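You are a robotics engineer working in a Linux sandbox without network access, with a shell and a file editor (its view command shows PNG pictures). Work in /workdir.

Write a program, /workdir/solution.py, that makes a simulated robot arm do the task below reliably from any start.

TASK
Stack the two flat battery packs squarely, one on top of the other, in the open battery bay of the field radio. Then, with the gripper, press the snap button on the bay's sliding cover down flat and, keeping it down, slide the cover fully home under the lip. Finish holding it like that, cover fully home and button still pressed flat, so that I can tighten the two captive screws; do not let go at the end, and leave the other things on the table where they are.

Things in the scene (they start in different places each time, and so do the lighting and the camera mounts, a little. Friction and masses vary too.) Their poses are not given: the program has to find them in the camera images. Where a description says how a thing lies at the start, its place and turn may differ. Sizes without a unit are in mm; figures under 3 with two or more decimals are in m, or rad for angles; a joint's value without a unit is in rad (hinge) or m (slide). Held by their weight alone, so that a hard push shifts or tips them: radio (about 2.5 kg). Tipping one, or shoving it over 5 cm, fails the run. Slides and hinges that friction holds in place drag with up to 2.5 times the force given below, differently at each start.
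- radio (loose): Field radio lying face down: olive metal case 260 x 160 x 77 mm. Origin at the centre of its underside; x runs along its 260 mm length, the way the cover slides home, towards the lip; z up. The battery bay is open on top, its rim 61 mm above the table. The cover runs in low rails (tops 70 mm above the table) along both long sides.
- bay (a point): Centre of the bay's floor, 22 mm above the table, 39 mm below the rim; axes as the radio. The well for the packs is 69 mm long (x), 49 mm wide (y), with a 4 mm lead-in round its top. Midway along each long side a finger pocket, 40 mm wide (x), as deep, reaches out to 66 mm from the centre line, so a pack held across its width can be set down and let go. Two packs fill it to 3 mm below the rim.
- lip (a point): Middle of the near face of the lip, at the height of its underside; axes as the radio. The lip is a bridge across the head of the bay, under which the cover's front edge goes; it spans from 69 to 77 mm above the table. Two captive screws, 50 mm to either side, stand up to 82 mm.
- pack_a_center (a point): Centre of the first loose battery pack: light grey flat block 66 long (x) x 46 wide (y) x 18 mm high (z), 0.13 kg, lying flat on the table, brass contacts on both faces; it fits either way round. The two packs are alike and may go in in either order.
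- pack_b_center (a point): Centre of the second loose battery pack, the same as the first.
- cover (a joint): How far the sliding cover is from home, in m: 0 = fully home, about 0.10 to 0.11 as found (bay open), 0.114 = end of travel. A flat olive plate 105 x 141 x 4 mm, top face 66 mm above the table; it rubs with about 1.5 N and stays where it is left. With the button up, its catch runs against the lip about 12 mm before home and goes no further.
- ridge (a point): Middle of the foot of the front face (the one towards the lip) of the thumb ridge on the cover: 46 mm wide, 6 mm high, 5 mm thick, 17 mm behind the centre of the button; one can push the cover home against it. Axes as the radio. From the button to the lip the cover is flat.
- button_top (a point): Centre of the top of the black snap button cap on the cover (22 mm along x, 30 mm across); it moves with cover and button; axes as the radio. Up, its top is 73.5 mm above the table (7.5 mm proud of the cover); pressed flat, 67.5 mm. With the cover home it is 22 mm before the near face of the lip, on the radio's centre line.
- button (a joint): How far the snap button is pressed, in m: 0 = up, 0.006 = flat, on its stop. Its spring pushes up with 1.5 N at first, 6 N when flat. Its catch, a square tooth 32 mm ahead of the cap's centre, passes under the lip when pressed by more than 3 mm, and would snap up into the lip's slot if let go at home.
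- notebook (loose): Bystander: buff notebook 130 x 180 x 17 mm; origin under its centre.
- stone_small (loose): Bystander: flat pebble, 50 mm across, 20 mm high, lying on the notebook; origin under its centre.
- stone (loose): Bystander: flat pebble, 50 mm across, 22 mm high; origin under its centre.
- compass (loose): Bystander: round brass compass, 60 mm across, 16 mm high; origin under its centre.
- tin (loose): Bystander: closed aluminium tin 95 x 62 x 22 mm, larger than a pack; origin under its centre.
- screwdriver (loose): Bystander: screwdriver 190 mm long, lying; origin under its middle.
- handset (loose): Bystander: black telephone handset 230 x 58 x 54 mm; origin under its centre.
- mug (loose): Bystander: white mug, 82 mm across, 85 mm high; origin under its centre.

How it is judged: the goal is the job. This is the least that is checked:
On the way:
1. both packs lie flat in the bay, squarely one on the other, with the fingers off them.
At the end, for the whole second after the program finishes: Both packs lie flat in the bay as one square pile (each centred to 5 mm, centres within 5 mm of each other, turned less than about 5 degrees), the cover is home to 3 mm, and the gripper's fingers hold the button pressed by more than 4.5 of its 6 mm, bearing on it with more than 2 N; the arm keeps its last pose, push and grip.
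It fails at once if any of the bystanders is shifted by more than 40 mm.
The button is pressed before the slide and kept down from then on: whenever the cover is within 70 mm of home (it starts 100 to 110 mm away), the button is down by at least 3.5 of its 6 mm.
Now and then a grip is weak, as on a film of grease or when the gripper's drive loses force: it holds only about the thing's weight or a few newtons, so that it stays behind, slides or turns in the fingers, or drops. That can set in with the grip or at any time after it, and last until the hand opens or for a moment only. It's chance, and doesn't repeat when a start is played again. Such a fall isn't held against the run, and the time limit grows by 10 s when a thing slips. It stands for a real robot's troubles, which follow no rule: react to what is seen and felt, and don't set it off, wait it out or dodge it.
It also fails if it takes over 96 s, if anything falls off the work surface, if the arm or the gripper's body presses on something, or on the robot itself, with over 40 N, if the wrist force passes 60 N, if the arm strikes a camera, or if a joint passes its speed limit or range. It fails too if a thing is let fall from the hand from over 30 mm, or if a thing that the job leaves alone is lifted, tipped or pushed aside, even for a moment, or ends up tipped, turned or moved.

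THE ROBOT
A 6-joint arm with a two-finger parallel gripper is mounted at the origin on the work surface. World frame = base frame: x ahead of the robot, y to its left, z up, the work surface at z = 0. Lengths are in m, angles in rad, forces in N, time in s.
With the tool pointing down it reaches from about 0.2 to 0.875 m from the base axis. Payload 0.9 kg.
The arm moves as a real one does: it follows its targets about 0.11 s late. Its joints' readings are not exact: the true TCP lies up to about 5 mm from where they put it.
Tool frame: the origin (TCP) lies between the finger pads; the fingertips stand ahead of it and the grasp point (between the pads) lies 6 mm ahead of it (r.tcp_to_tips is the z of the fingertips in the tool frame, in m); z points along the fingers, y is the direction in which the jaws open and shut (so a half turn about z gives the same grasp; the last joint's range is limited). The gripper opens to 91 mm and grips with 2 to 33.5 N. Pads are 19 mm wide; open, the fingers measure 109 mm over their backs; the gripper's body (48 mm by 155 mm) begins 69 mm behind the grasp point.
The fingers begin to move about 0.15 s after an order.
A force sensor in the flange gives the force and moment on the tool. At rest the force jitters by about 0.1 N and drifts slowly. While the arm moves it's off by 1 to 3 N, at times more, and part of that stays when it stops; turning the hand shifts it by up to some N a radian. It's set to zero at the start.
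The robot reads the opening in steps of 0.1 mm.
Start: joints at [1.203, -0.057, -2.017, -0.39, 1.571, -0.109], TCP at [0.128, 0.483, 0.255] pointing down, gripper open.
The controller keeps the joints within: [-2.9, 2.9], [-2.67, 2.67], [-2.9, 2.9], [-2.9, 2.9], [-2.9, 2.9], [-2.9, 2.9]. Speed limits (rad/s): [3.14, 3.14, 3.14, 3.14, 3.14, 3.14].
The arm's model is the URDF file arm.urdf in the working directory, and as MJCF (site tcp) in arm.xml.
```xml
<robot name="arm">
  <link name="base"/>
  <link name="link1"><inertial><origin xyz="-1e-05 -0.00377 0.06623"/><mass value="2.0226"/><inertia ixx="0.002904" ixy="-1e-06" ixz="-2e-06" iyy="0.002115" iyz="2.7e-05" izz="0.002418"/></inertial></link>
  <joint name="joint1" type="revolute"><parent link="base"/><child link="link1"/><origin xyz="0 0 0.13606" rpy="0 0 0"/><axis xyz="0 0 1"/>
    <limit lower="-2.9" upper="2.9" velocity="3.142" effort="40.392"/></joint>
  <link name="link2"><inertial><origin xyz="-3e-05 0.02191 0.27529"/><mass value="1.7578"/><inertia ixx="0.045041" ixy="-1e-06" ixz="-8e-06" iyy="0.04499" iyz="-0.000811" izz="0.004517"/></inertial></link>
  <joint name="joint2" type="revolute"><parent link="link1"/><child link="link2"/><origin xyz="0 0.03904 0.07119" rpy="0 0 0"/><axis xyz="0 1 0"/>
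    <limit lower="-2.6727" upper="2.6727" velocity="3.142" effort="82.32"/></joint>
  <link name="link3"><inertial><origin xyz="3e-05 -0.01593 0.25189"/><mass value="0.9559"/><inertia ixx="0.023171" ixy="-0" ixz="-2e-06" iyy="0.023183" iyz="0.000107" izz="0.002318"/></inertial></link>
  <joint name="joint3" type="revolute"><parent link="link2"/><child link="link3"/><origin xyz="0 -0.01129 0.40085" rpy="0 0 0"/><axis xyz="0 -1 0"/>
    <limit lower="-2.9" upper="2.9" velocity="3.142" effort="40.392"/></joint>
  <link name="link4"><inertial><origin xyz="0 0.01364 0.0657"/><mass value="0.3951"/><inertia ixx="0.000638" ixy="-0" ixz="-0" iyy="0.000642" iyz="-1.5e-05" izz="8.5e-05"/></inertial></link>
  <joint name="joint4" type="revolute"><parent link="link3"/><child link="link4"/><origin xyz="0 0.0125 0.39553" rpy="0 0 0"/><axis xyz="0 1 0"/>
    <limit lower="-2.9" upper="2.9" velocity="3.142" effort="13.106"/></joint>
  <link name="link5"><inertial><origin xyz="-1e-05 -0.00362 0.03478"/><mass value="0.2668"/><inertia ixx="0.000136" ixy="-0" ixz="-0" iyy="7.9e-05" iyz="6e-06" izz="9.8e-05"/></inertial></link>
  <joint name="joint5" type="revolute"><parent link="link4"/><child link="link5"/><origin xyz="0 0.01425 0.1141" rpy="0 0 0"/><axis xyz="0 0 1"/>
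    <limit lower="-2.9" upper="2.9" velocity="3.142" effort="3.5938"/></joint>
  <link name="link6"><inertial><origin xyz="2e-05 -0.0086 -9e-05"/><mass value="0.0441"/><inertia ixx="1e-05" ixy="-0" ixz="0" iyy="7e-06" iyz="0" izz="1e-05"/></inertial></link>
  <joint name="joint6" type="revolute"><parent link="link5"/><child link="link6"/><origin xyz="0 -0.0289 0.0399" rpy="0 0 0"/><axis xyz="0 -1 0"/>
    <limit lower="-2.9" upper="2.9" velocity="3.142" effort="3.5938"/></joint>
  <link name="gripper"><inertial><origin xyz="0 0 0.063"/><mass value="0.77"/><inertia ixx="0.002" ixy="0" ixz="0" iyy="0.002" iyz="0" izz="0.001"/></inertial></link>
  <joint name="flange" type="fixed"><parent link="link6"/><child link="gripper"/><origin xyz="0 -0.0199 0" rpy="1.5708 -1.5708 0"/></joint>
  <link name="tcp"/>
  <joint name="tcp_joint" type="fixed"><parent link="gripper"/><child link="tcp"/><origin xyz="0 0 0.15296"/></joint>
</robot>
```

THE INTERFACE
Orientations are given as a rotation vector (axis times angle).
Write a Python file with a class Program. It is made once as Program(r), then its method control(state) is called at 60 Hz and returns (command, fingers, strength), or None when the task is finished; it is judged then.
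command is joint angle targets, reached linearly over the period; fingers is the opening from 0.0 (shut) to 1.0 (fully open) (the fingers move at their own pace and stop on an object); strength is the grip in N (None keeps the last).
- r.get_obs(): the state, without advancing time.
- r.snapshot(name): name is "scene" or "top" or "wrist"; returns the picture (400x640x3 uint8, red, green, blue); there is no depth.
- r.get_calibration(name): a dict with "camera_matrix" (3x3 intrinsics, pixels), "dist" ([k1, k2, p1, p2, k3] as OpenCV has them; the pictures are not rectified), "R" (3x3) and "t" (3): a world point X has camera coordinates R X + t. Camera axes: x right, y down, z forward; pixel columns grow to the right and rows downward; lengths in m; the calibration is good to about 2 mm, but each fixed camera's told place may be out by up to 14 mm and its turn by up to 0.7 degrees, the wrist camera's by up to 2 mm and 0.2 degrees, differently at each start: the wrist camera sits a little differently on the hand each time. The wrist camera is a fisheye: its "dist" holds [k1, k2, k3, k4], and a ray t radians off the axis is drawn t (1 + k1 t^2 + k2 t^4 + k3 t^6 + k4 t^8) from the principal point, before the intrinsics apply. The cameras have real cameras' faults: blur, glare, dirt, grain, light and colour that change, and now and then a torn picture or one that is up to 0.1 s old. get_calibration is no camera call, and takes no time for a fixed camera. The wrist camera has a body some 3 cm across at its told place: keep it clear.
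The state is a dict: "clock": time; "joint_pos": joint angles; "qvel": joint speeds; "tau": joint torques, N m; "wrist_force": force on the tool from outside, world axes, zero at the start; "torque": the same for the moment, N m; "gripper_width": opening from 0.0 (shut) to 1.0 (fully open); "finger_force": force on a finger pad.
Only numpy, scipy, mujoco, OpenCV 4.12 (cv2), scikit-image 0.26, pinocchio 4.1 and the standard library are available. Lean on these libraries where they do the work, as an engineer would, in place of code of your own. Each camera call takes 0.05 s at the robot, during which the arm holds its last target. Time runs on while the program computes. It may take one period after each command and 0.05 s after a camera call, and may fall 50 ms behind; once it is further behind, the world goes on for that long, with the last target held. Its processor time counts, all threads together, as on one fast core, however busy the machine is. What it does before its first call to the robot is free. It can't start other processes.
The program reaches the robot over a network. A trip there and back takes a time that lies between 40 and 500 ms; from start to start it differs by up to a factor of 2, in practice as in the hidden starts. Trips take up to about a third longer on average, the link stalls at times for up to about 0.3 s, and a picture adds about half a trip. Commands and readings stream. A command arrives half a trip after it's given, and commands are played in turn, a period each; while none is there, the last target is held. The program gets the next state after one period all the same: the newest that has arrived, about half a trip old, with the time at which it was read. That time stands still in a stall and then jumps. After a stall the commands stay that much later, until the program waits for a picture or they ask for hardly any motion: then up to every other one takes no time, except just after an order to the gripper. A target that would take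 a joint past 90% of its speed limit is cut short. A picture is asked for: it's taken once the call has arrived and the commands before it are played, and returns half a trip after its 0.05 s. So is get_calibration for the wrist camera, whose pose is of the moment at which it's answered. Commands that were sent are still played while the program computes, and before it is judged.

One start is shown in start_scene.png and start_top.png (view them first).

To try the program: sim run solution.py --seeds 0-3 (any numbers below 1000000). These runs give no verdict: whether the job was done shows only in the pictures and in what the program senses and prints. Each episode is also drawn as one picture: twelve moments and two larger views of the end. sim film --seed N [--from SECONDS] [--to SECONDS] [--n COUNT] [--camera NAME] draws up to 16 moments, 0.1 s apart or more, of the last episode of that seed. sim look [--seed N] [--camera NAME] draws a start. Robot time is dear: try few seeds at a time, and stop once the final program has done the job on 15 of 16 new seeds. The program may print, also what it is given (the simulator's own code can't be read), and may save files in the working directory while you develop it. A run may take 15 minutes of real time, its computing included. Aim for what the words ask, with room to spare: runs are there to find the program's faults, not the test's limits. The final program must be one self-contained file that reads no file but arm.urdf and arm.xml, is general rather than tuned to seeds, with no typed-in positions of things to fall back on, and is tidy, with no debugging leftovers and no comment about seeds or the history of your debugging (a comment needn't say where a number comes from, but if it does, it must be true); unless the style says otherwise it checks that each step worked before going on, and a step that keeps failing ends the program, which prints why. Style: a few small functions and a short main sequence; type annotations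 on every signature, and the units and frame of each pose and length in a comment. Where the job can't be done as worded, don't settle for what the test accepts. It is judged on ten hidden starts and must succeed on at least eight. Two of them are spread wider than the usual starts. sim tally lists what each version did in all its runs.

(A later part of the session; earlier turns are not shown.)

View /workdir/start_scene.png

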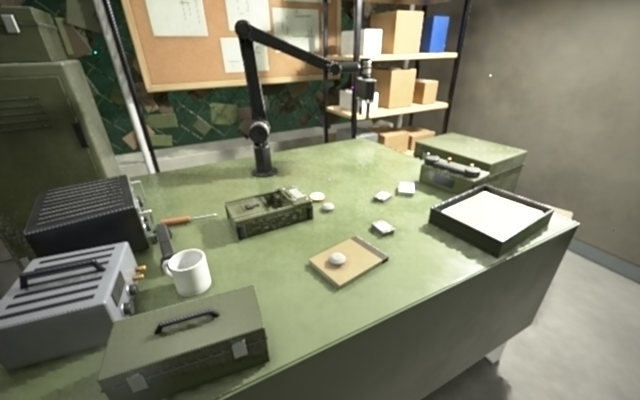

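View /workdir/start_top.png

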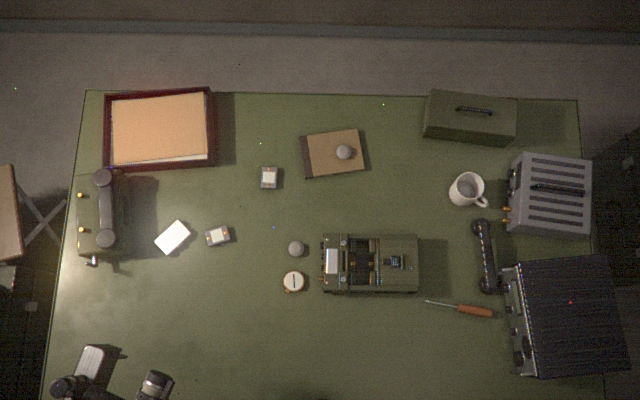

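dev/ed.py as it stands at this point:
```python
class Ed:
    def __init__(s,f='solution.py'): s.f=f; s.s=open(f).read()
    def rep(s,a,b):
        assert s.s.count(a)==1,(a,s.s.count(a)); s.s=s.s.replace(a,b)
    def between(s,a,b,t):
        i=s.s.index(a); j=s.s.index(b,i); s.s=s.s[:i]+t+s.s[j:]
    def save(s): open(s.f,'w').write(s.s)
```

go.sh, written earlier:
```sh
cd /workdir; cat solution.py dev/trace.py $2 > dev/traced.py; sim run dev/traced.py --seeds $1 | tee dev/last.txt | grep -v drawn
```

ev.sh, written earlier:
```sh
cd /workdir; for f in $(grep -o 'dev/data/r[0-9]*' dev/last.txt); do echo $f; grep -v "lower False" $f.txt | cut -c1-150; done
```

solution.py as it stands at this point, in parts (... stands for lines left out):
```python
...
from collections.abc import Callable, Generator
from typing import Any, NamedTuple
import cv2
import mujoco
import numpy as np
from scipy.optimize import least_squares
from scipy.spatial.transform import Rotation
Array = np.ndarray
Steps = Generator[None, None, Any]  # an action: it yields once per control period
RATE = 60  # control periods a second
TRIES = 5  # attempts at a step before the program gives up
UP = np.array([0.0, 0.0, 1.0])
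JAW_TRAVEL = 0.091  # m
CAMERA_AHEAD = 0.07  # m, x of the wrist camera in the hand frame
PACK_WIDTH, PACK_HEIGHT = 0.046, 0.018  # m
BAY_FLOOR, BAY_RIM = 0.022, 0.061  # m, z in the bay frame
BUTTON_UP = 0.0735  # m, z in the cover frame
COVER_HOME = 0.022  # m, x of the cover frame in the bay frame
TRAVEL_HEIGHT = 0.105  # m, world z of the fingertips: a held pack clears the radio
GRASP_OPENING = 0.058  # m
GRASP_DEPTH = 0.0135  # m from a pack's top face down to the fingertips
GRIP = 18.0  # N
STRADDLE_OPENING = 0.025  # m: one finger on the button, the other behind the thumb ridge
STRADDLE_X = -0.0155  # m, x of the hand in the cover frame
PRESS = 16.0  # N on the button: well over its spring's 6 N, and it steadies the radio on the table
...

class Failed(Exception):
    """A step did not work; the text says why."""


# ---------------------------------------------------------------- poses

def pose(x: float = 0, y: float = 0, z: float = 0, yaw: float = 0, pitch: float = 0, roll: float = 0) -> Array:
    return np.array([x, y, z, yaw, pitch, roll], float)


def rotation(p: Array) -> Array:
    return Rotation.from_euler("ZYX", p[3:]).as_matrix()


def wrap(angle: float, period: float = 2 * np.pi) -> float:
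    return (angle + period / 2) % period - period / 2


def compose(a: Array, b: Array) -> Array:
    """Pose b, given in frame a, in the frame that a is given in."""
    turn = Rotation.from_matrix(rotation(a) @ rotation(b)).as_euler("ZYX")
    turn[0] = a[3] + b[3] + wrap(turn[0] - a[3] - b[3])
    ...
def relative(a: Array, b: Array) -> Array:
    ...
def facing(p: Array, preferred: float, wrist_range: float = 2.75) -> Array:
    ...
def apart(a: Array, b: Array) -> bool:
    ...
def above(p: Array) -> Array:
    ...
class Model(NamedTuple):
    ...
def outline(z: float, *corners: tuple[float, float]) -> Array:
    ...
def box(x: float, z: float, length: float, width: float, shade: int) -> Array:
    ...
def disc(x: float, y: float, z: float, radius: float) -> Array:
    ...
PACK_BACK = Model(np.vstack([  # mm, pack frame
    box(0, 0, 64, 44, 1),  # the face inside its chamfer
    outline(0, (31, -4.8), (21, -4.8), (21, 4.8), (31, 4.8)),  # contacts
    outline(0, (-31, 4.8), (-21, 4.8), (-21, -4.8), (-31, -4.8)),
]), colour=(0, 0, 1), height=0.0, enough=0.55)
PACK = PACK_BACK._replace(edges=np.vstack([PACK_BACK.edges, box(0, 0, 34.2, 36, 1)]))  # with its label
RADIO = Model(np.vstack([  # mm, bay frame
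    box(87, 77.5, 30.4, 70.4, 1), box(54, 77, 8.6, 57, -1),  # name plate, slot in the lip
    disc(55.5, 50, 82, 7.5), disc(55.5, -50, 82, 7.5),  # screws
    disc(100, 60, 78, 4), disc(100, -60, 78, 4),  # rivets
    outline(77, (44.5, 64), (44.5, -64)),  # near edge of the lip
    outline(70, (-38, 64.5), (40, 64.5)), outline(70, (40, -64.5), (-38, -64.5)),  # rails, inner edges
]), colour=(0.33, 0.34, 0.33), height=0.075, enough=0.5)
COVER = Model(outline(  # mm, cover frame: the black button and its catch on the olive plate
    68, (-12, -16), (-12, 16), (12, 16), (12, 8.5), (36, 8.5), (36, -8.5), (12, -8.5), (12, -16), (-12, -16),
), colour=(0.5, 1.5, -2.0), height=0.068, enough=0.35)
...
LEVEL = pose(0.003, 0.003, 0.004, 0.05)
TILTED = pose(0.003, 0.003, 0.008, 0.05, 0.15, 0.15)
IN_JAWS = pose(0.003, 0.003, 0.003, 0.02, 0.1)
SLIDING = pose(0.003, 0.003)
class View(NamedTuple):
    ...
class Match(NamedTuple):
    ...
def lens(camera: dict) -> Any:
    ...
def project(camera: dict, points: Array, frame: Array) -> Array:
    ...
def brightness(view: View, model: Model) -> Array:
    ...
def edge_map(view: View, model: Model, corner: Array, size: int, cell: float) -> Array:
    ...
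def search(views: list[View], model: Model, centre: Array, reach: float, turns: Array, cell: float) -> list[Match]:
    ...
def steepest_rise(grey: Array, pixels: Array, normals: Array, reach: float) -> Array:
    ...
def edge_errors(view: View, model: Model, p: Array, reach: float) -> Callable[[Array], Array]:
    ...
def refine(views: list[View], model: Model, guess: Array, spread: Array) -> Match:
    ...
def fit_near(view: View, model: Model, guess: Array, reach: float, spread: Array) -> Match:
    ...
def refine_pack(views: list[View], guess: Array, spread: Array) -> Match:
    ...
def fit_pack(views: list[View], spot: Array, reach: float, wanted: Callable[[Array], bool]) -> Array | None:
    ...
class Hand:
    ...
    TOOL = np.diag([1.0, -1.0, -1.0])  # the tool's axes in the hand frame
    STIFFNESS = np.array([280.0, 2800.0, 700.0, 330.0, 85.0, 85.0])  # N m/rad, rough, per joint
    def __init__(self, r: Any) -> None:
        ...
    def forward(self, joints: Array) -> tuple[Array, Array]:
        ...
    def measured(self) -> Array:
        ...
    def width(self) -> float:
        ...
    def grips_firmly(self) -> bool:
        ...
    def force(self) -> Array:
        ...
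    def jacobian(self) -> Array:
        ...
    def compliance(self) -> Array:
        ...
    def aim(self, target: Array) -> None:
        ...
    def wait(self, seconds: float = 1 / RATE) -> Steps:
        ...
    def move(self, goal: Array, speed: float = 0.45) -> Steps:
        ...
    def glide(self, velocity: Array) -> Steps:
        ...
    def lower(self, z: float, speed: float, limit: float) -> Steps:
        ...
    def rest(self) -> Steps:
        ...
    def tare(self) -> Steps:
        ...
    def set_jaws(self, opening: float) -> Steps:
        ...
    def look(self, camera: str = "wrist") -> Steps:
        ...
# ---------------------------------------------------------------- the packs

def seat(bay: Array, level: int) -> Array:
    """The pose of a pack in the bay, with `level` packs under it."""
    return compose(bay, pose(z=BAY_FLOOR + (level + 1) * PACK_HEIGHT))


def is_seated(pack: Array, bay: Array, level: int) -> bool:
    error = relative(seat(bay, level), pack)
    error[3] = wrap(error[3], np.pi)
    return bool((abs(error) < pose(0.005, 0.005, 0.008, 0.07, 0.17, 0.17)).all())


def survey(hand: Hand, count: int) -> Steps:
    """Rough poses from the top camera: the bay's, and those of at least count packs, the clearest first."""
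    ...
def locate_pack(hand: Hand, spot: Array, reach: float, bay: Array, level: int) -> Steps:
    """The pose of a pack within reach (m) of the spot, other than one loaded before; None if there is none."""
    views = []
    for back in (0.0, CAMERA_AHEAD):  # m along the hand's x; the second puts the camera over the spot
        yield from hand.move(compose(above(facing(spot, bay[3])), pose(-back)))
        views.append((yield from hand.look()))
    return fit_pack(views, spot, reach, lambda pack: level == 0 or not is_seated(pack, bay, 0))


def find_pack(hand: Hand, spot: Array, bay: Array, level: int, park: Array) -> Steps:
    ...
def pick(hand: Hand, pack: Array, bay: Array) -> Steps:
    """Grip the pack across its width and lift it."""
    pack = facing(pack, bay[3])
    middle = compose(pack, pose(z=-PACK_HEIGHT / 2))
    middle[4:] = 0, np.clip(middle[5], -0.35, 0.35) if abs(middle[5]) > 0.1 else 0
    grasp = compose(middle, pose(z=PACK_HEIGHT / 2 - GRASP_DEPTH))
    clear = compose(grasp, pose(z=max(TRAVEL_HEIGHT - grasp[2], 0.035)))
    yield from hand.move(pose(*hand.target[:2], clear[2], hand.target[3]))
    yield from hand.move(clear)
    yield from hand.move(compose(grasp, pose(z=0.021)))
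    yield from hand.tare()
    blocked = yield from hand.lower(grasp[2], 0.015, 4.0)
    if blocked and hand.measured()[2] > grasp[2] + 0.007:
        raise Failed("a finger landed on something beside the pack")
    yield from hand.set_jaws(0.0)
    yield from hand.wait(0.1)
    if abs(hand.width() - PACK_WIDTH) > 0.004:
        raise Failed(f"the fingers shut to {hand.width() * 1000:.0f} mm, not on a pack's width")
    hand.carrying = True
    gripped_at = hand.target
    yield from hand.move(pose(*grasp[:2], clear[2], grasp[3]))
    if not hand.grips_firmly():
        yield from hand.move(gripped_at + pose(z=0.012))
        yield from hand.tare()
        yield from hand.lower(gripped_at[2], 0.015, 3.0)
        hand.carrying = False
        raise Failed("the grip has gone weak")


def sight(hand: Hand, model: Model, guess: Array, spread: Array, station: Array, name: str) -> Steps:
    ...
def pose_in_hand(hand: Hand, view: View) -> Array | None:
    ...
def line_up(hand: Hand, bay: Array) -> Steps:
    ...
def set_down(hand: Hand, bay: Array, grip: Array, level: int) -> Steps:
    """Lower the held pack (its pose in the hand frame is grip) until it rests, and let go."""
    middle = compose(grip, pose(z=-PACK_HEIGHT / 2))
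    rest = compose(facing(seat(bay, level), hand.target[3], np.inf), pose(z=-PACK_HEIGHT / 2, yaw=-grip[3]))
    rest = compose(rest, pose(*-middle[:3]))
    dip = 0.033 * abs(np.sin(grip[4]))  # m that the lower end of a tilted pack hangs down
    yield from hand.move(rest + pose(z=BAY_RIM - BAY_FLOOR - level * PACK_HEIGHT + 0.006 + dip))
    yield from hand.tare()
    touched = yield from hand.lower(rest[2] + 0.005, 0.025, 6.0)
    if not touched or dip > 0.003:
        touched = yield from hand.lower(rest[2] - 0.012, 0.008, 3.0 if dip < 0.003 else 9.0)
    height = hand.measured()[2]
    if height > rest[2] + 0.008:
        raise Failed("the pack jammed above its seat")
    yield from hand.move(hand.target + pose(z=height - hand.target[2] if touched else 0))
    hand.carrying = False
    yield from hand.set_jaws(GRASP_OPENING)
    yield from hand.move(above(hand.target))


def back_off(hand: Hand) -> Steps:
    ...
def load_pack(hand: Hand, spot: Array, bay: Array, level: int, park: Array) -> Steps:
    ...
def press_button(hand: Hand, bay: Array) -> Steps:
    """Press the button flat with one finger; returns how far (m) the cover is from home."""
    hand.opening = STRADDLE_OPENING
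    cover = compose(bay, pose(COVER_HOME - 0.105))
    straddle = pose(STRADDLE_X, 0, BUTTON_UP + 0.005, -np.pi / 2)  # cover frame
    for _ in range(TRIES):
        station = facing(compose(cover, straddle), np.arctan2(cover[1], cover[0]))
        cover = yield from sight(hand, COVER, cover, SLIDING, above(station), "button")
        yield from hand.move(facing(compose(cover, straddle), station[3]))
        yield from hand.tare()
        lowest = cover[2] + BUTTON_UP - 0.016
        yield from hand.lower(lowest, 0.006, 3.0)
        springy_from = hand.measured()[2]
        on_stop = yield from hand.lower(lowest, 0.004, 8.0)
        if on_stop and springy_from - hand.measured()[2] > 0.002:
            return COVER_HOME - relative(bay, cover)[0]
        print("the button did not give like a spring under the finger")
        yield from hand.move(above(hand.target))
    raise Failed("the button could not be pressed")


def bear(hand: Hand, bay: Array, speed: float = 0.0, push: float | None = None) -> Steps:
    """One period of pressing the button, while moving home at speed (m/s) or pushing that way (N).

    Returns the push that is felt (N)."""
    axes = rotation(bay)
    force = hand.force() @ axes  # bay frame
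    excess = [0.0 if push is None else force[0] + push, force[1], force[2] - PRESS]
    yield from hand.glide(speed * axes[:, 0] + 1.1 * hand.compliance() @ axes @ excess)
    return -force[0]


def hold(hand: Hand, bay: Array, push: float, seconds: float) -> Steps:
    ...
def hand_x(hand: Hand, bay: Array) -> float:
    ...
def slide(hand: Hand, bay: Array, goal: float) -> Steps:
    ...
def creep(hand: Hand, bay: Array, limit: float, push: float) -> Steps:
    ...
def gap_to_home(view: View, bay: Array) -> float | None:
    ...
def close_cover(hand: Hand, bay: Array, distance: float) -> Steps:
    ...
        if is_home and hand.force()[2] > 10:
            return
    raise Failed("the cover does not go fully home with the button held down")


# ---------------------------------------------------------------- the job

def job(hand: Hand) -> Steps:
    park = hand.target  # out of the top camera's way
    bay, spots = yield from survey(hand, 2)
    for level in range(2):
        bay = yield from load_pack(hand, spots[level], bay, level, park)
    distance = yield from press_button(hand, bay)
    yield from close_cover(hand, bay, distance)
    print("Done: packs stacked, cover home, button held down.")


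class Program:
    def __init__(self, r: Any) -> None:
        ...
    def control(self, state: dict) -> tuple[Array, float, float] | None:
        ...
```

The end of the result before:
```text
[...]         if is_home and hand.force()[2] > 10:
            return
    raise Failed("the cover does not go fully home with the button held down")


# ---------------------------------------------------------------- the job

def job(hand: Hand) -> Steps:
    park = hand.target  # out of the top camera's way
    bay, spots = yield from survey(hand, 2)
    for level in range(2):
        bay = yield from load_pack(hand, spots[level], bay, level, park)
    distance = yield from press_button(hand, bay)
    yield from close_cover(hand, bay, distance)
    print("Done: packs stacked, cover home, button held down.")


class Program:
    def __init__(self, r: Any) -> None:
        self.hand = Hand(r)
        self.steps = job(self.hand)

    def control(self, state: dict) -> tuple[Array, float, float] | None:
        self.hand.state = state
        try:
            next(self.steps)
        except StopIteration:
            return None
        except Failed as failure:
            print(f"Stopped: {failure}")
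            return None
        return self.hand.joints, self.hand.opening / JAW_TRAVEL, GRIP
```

```bash
cd /workdir; python - <<'E'
import sys; sys.path.insert(0,'dev')
from ed import Ed
e=Ed()
e.rep('''    return fit_pack(views, spot, reach, lambda pack: level == 0 or not is_seated(pack, bay, 0))
''','''    lower_top = seat(bay, 0)[2] + PACK_HEIGHT / 2  # m, world z below which a pack in the bay is the lower one
    return fit_pack(views, spot, reach, lambda pack: level == 0 or apart(pack, bay) or pack[2] > lower_top)
''')
e.rep('''roll: float = 0) -> Array:
''','''roll: float = 0) -> Array:
    """A pose from its position (m) and angles (rad)."""
''')
e.rep('''def rotation(p: Array) -> Array:
''','''def rotation(p: Array) -> Array:
    """The pose's axes as the columns of a matrix."""
''')
e.rep('''2 * np.pi) -> float:
''','''2 * np.pi) -> float:
    """The angle (rad) brought within half a period of zero."""
''')
e.rep('''level: int) -> bool:
''','''level: int) -> bool:
    """Whether the pack lies in its seat, as nearly as the camera can tell (m, rad, bay axes)."""
''')
e.rep('''    pack = facing(pack, bay[3])
    middle = compose(pack, pose(z=-PACK_HEIGHT / 2))
    middle[4:] = 0, np.clip(middle[5], -0.35, 0.35) if abs(middle[5]) > 0.1 else 0
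''','''    middle = compose(facing(pack, bay[3]), pose(z=-PACK_HEIGHT / 2))
    roll = np.clip(middle[5], -0.35, 0.35) if abs(middle[5]) > 0.1 else 0.0  # rad; lean with a leaning pack
    middle[4:] = 0.0, roll
''')
e.rep("pose(z=0.021)))","pose(z=0.021)))  # fingertips just above the pack's top")
e.rep('''    if not hand.grips_firmly():
''','''    if not hand.grips_firmly():  # put it back, to be gripped afresh
''')
e.rep("    rest = compose(rest, pose(*-middle[:3]))\n","    rest = compose(rest, pose(*-middle[:3]))  # the hand's pose with the pack in its seat\n")
e.rep("if touched else 0))\n","if touched else 0))  # take the load off\n")
e.rep("    cover = compose(bay, pose(COVER_HOME - 0.105))\n","    cover = compose(bay, pose(COVER_HOME - 0.105))  # where to look for an open cover\n")
e.rep('''    yield from hand.glide(speed * axes[:, 0] + 1.1 * hand.compliance() @ axes @ excess)
''','''    gain = 1.1  # 1/s, slow enough for the link's delay
    yield from hand.glide(speed * axes[:, 0] + gain * hand.compliance() @ axes @ excess)
''')
e.rep("def job(hand: Hand) -> Steps:\n","def job(hand: Hand) -> Steps:\n    \"\"\"The main sequence; it ends with the finger still on the button.\"\"\"\n")
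e.save()
E
cat > dev/d2.py <<'E'

facing.__defaults__=(1.6,)
_lu=line_up; _N=[0]
def line_up(hand,bay):
    _N[0]+=1; g=_lu(hand,bay); i=0
    try:
        while True:
            next(g); i+=1
            if _N[0] in (1,3):
                if i==40: hand.opening=.052; _say('DROP')
                if i==50: hand.opening=0.
            yield
    except StopIteration as s: return s.value
E
bash dev/go.sh 11 dev/d2.py; bash dev/ev.sh | grep -v "PACK 2"
```

```text
seed 11: ran (83.23 s, 4.98 s of it while the program computed)
  peaks (forces smoothed over 0.04 s; joint_speed as a share of its limit): {'wrist_N': 17.97, 'joint_speed': 0.6}
  printed:
    pack 1: the pack slipped out of the fingers
    pack 2: the pack slipped out of the fingers
    Done: packs stacked, cover home, button held down.
    dev/data/r2247621
1 run
dev/data/r2247621
  0.6 survey [ 413. -216.    0.   70.    0.    0.] [460. 140.  18.  50.   0.   0.] [647.5 150.   18.  120.    0.    0. ] [ 455.  -137.5   18.   160.  
  5.6    fit COVER 2 pic 2 (0.86 [476.4 141.2  19.6  49.8  -5.9   1.4])
  5.6    fit COVER 2 pic 2 (0.26 [444.1 101.4  74.7  52.4   2.4  -3.6])
  5.6    fit COVER 2 pic 2 (0.19 [424.2  92.7  28.6  51.7  -0.9  -0.8])
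 10.7 pick None | at [476.  141.6  89.2  49.9   0.1   0. ] F [-0.2  0.9  0.6]
 11.3 DROP
 15.1    fit COVER 2 pic 4 (0.49 [484.8  68.7  34.2  17.3  -5.9 -11.1])
 15.1    fit COVER 2 pic 4 (0.44 [483.5  68.1  43.4  19.    1.7   2.9])
 15.1    fit COVER 2 pic 4 (0.14 [433.8  -9.6  91.3  -2.4  -6.    5.1])
 15.1    fit COVER 2 pic 4 (0.24 [423.4 -13.9  71.1  82.2   4.1  -8.3])
 20.3 pick None | at [478.3  72.5  82.8  18.6   0.3  -0. ] F [-1.  -0.2  0.3]
 22.9    fit RADIO 1 pic 5 (0.90 [ 427.6 -210.2   -0.9   69.     0.     0. ])
 24.5    fit RADIO 1 pic 6 (0.39 [ 426.8 -211.9   -0.2   69.1    0.     0. ])
 24.5    fit PACK 1 pic 6 (0.86 [ 426.1 -210.4  105.3 -110.7   -0.5    0. ])
 24.5 line_up [ 427.6 -210.2   -0.9   69.     0.     0. ] [ 1.1 -1.4 15.2  0.3 -0.5 -0. ] | at [ 427.8 -209.9   90.1 -111.     0.1    0. ] F [ 0.5  2.
 27.9    lower True to 11.9 meas 24.1 [0.3 0.9 3.5]
 29.0 set_down None | at [ 428.8 -209.8   90.1 -111.4   -0.1   -0. ] F [0.6 0.9 1.4]
 31.2    fit COVER 2 pic 8 (0.69 [ 430.5 -211.9   23.6   68.2    1.8  -13.2])
 31.2    fit COVER 2 pic 8 (0.41 [ 355.7 -251.2   26.3   68.3   -0.7   -1.5])
 31.2    fit COVER 2 pic 8 (0.38 [ 357.8 -237.5   10.8   63.6  -13.7   18.4])
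 31.2    seated 0 True [ 0.1 -0.4  0.2 -0.4  0.3 -1.7]
 35.3    fit COVER 2 pic 10 (0.19 [709.  218.9  98.2  22.2   1.   -2.3])
 35.3    fit COVER 2 pic 10 (0.27 [707.  224.   83.9  29.3  -1.2   0.8])
 40.4 pick None | at [662.  153.   69.6 -63.6  -0.   -0.3] F [ 0.6 -0.7  0.5]
 41.0 DROP
 47.8    fit COVER 2 pic 12 (0.39 [ 438.9 -132.8   50.9   74.3    3.8  -10.8])
 47.8    fit COVER 2 pic 12 (0.39 [ 438.9 -132.8   50.9   74.3    3.8  -10.8])
 47.8    fit COVER 2 pic 12 (0.41 [ 434.9 -135.5   37.7   71.5   -7.4   -3.5])
 53.1 pick None | at [493.  -41.7  87.7  77.8   0.    0.1] F [ 0.  -0.  -0.7]
 57.1    fit RADIO 1 pic 13 (0.90 [ 428.1 -209.8   -0.9   69.     0.     0. ])
 58.8    fit RADIO 1 pic 14 (0.37 [ 427.  -211.9   -0.1   69.1    0.     0. ])
 58.8    fit PACK 1 pic 14 (0.80 [ 426.4 -209.5  104.8 -111.2   -0.7   -0. ])
 58.8 line_up [ 428.1 -209.8   -0.9   69.     0.     0. ] [ 0.6 -1.6 14.8 -0.1 -0.7  0. ] | at [ 428.1 -209.5   90.  -111.     0.1   -0. ] F [ 0.7  2.
 61.4    lower True to 30.3 meas 43.5 [-0.9  0.4  3.9]
 62.4 set_down None | at [ 428.5 -210.5   87.9 -111.    -0.2   -0.1] F [-0.1  0.5  2.4]
 64.5    fit COVER 2 pic 16 (0.74 [ 433.1 -207.7   40.9   68.6    2.3   -3. ])
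 64.5    fit COVER 2 pic 16 (0.36 [ 379.  -254.5   60.3  167.2   -6.9   -3.2])
 64.5    fit COVER 2 pic 16 (0.47 [ 357.6 -238.7   14.2   66.9   -3.7   30.7])
 64.5    seated 1 True [ 0.7 -0.5  0.8 -0.2 -0.2 -2.4]
 67.8    fit COVER 1 pic 17 (0.55 [ 398.9 -289.3   -0.9   69.     0.     0. ])
 70.1    lower True to 56.6 meas 71.5 [-1.3  0.3  3.1]
 71.3    lower True to 56.6 meas 66.8 [-3.4  1.8  8.3]
 71.3 press_button 0.1066 | at [ 394.  -303.7   66.8  -21.    -0.1    0. ] F [-3.4  1.8  8.3]
 78.2 slide 3.9255 | at [ 427.1 -216.9   66.2  -21.3   -1.3   -0.8] F [-3.  -3.1 18.1]
 80.1 creep True | at [ 430.9 -206.7   66.2  -21.4   -1.3   -1. ] F [-2.7 -5.5 16.5]
 81.6    fit RADIO 1 pic 18 (0.66 [ 427.8 -214.7    1.1   69.3    0.     0. ])
 81.6    fit COVER 1 pic 18 (0.62 [ 437.2 -194.9    1.1   69.3    0.     0. ])
 81.6 gap 0.00024246621332077445
 81.6 close_cover None | at [ 430.8 -206.7   66.3  -21.3   -1.3   -1. ] F [-2.5 -5.4 16.3]
```

```bash
cd /workdir; sim run solution.py --seeds 200-207 | tee dev/f1.txt
```

```text
seed 200: ran (60.75 s, 3.91 s of it while the program computed)
  peaks (forces smoothed over 0.04 s; joint_speed as a share of its limit): {'wrist_N': 17.62, 'joint_speed': 0.59}
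  printed:
    Done: packs stacked, cover home, button held down.
seed 201: ran (58.88 s, 3.53 s of it while the program computed)
  peaks (forces smoothed over 0.04 s; joint_speed as a share of its limit): {'wrist_N': 17.53, 'joint_speed': 0.6}
  printed:
    Done: packs stacked, cover home, button held down.
seed 202: ran (67.18 s, 4.29 s of it while the program computed)
  peaks (forces smoothed over 0.04 s; joint_speed as a share of its limit): {'wrist_N': 17.65, 'joint_speed': 0.61}
  printed:
    pack 1: the pack slipped out of the fingers
    Done: packs stacked, cover home, button held down.
seed 203: ran (60.43 s, 3.81 s of it while the program computed)
  peaks (forces smoothed over 0.04 s; joint_speed as a share of its limit): {'wrist_N': 17.4, 'joint_speed': 0.59}
  printed:
    Done: packs stacked, cover home, button held down.
seed 204: ran (59.48 s, 3.62 s of it while the program computed)
  peaks (forces smoothed over 0.04 s; joint_speed as a share of its limit): {'wrist_N': 17.6, 'joint_speed': 0.59}
  printed:
    Done: packs stacked, cover home, button held down.
seed 205: ran (59.69 s, 3.82 s of it while the program computed)
  peaks (forces smoothed over 0.04 s; joint_speed as a share of its limit): {'wrist_N': 19.08, 'joint_speed': 0.61}
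  printed:
    Done: packs stacked, cover home, button held down.
seed 206: ran (68.32 s, 4.29 s of it while the program computed)
  peaks (forces smoothed over 0.04 s; joint_speed as a share of its limit): {'wrist_N': 17.89, 'joint_speed': 0.59}
  printed:
    pack 2: the pack slipped out of the fingers
    Done: packs stacked, cover home, button held down.
seed 207: ran (59.25 s, 3.58 s of it while the program computed)
  peaks (forces smoothed over 0.04 s; joint_speed as a share of its limit): {'wrist_N': 17.84, 'joint_speed': 0.59}
  printed:
    Done: packs stacked, cover home, button held down.
seed 200 drawn, picture: /workdir/pics/film_22_200.png
seed 201 drawn, picture: /workdir/pics/film_22_201.png
seed 202 drawn, picture: /workdir/pics/film_22_202.png
seed 203 drawn, picture: /workdir/pics/film_22_203.png
seed 204 drawn, picture: /workdir/pics/film_22_204.png
seed 205 drawn, picture: /workdir/pics/film_22_205.png
seed 206 drawn, picture: /workdir/pics/film_22_206.png
seed 207 drawn, picture: /workdir/pics/film_22_207.png
8 run
```

```bash
cd /workdir; sim film --seed 200 --camera top --n 2; python - <<'E'
import cv2,numpy as np,glob
a=[cv2.resize(cv2.imread(f'pics/film_22_{s}.png')[830:970,170:400],None,fx=1.7,fy=1.7,interpolation=cv2.INTER_CUBIC) for s in range(200,208)]
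a=[(255*(x/255.)**.65).astype('uint8') for x in a]
cv2.imwrite('/tmp/a.png',np.vstack([np.hstack(a[:4]),np.hstack(a[4:])]))
import os; f=max(glob.glob('pics/*'),key=os.path.getmtime); print(f,cv2.imread(f).shape); os.system(f'cp {f} /tmp/b.png')
E
```

View /tmp/a.png

View /tmp/b.png

```text
picture: /workdir/pics/part_0_200.png
pics/part_0_200.png (450, 1200, 3)
```

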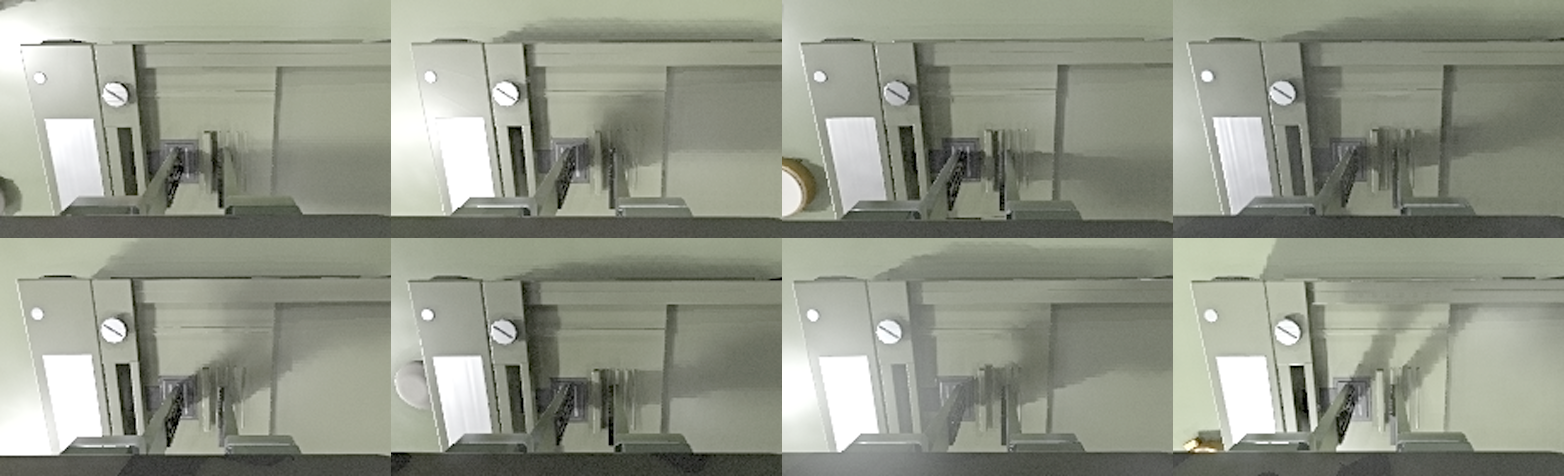

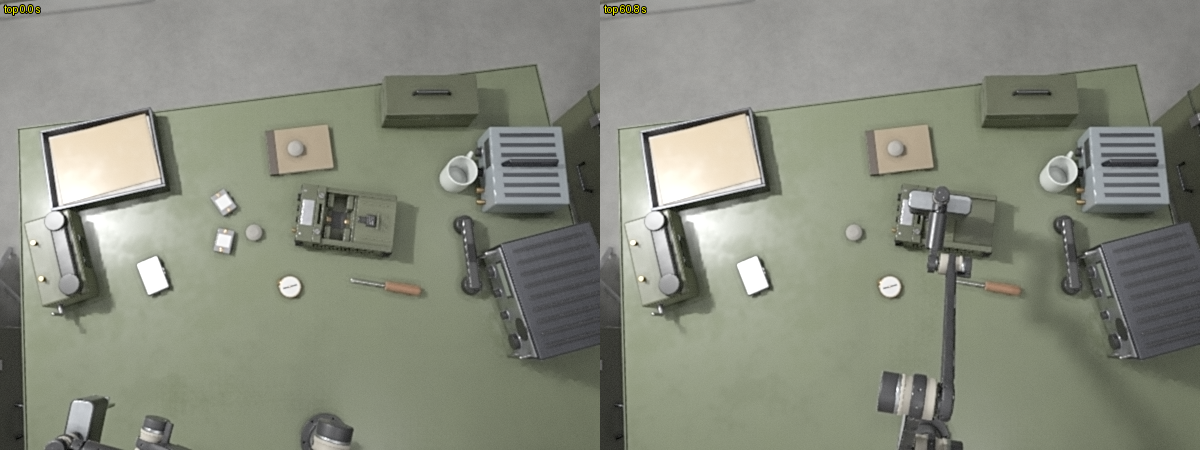

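```bash
cd /workdir; sim run solution.py --seeds 208-215 | tee dev/f2.txt | grep -v drawn; python - <<'E'
import cv2,numpy as np,glob,subprocess
a=[cv2.resize(cv2.imread(glob.glob(f'pics/film_*_{s}.png')[0])[830:970,170:400],None,fx=1.7,fy=1.7,interpolation=cv2.INTER_CUBIC) for s in range(208,216)]
a=[(255*(x/255.)**.65).astype('uint8') for x in a]
cv2.imwrite('/tmp/a.png',np.vstack([np.hstack(a[:4]),np.hstack(a[4:])]))
o=[]
for s in range(200,216):
    f=subprocess.run(f'sim film --seed {s} --camera top --n 2',shell=True,capture_output=True,text=True).stdout.split()[-1]
    im=cv2.imread(f,0); A,B=im[100:360,120:510],im[100:360,720:1110]; x=np.dstack([B,B,A]).copy(); cv2.putText(x,str(s),(3,14),0,.5,(0,255,255)); o.append(x)
cv2.imwrite('/tmp/b.png',np.vstack([np.hstack(o[i:i+4]) for i in range(0,16,4)]))
E
```

View /tmp/a.png

View /tmp/b.png

```text
seed 208: ran (65.95 s, 3.65 s of it while the program computed)
  peaks (forces smoothed over 0.04 s; joint_speed as a share of its limit): {'wrist_N': 17.35, 'joint_speed': 0.6}
  printed:
    Done: packs stacked, cover home, button held down.
seed 209: ran (67.92 s, 4.35 s of it while the program computed)
  peaks (forces smoothed over 0.04 s; joint_speed as a share of its limit): {'wrist_N': 17.94, 'joint_speed': 0.61}
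  printed:
    pack 1: the pack slipped out of the fingers
    Done: packs stacked, cover home, button held down.
seed 210: ran (59.28 s, 3.65 s of it while the program computed)
  peaks (forces smoothed over 0.04 s; joint_speed as a share of its limit): {'wrist_N': 17.23, 'joint_speed': 0.6}
  printed:
    Done: packs stacked, cover home, button held down.
seed 211: ran (59.71 s, 3.55 s of it while the program computed)
  peaks (forces smoothed over 0.04 s; joint_speed as a share of its limit): {'wrist_N': 16.97, 'joint_speed': 0.59}
  printed:
    Done: packs stacked, cover home, button held down.
seed 212: ran (58.55 s, 3.9 s of it while the program computed)
  peaks (forces smoothed over 0.04 s; joint_speed as a share of its limit): {'wrist_N': 18.82, 'joint_speed': 0.6}
  printed:
    Done: packs stacked, cover home, button held down.
seed 213: ran (60.42 s, 3.86 s of it while the program computed)
  peaks (forces smoothed over 0.04 s; joint_speed as a share of its limit): {'wrist_N': 17.64, 'joint_speed': 0.59}
  printed:
    Done: packs stacked, cover home, button held down.
seed 214: ran (67.98 s, 4.48 s of it while the program computed)
  peaks (forces smoothed over 0.04 s; joint_speed as a share of its limit): {'wrist_N': 17.42, 'joint_speed': 0.59}
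  printed:
    pack 1: the pack slipped out of the fingers
    Done: packs stacked, cover home, button held down.
seed 215: ran (59.11 s, 3.87 s of it while the program computed)
  peaks (forces smoothed over 0.04 s; joint_speed as a share of its limit): {'wrist_N': 17.41, 'joint_speed': 0.6}
  printed:
    Done: packs stacked, cover home, button held down.
8 run
```

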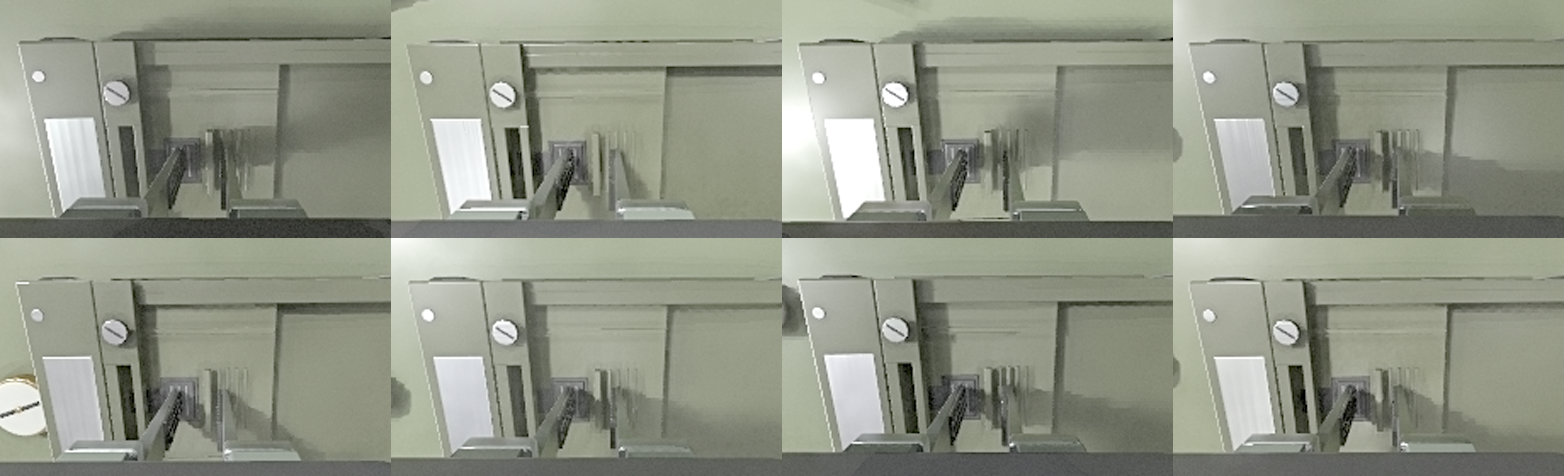

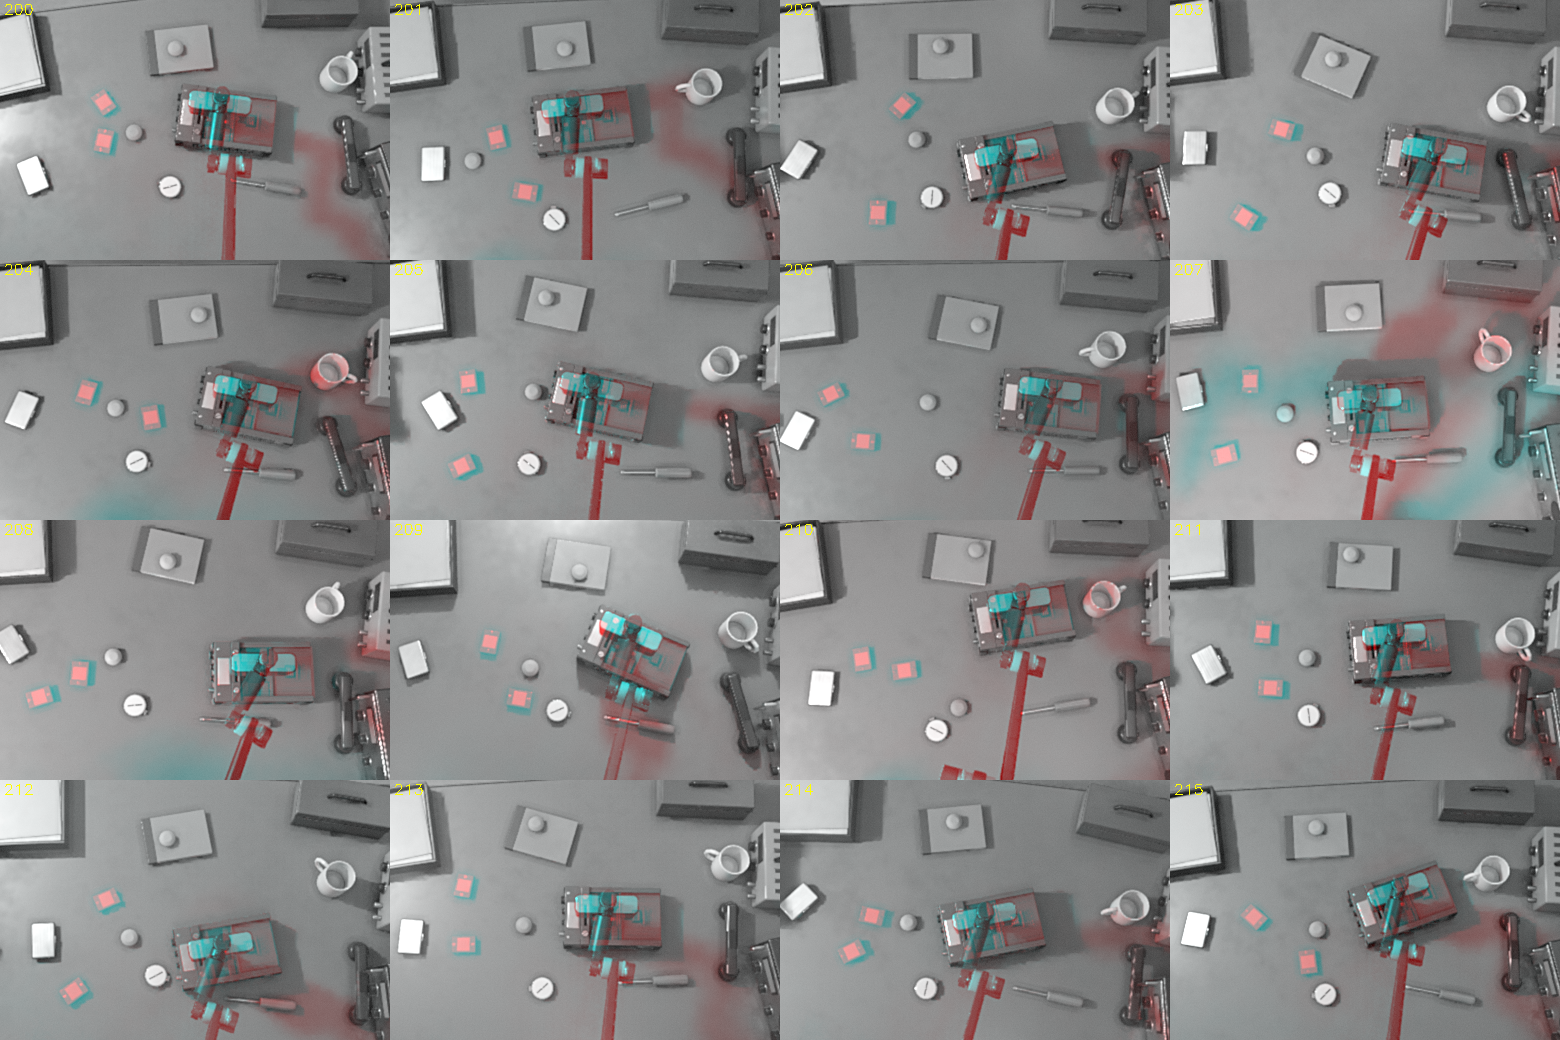

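```bash
cd /workdir; sim tally | tail -40; grep -n -i "seed\|debug\|open(" solution.py; wc -l solution.py
```

```text
version 1, dev/probe0.py: 1 runs, on seeds 0; peak wrist force 0 N, highest fall 0 mm, largest shift of a thing to be left alone 0 mm
version 2, dev/probe1.py: 1 runs, on seeds 0; peak wrist force 2 N, highest fall 0 mm, largest shift of a thing to be left alone 0 mm
version 3, dev/probe2.py: 1 runs, on seeds 0; peak wrist force 22 N, highest fall 0 mm, largest shift of a thing to be left alone 0 mm
version 4, dev/traced.py: 3 runs, on seeds 1-3; peak wrist force 14 N, highest fall 0 mm, largest shift of a thing to be left alone 0 mm
version 5, dev/traced.py: 4 runs, on seeds 4-7; peak wrist force 21 N, highest fall 0 mm, largest shift of a thing to be left alone 0 mm
version 6, dev/traced.py: 1 runs, on seeds 8; peak wrist force 17 N, highest fall 12 mm, largest shift of a thing to be left alone 0 mm
version 7, dev/traced.py: 1 runs, on seeds 9; peak wrist force 17 N, highest fall 22 mm, largest shift of a thing to be left alone 11 mm
version 8, dev/traced.py: 1 runs, on seeds 10; peak wrist force 17 N, highest fall 11 mm, largest shift of a thing to be left alone 0 mm
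version 9, dev/traced.py: 1 runs, on seeds 11; peak wrist force 18 N, highest fall 81 mm, largest shift of a thing to be left alone 0 mm
version 10, solution.py as it stands: 16 runs, on seeds 200-215; peak wrist force 19 N, highest fall 0 mm, largest shift of a thing to be left alone 0 mm
708 solution.py
```

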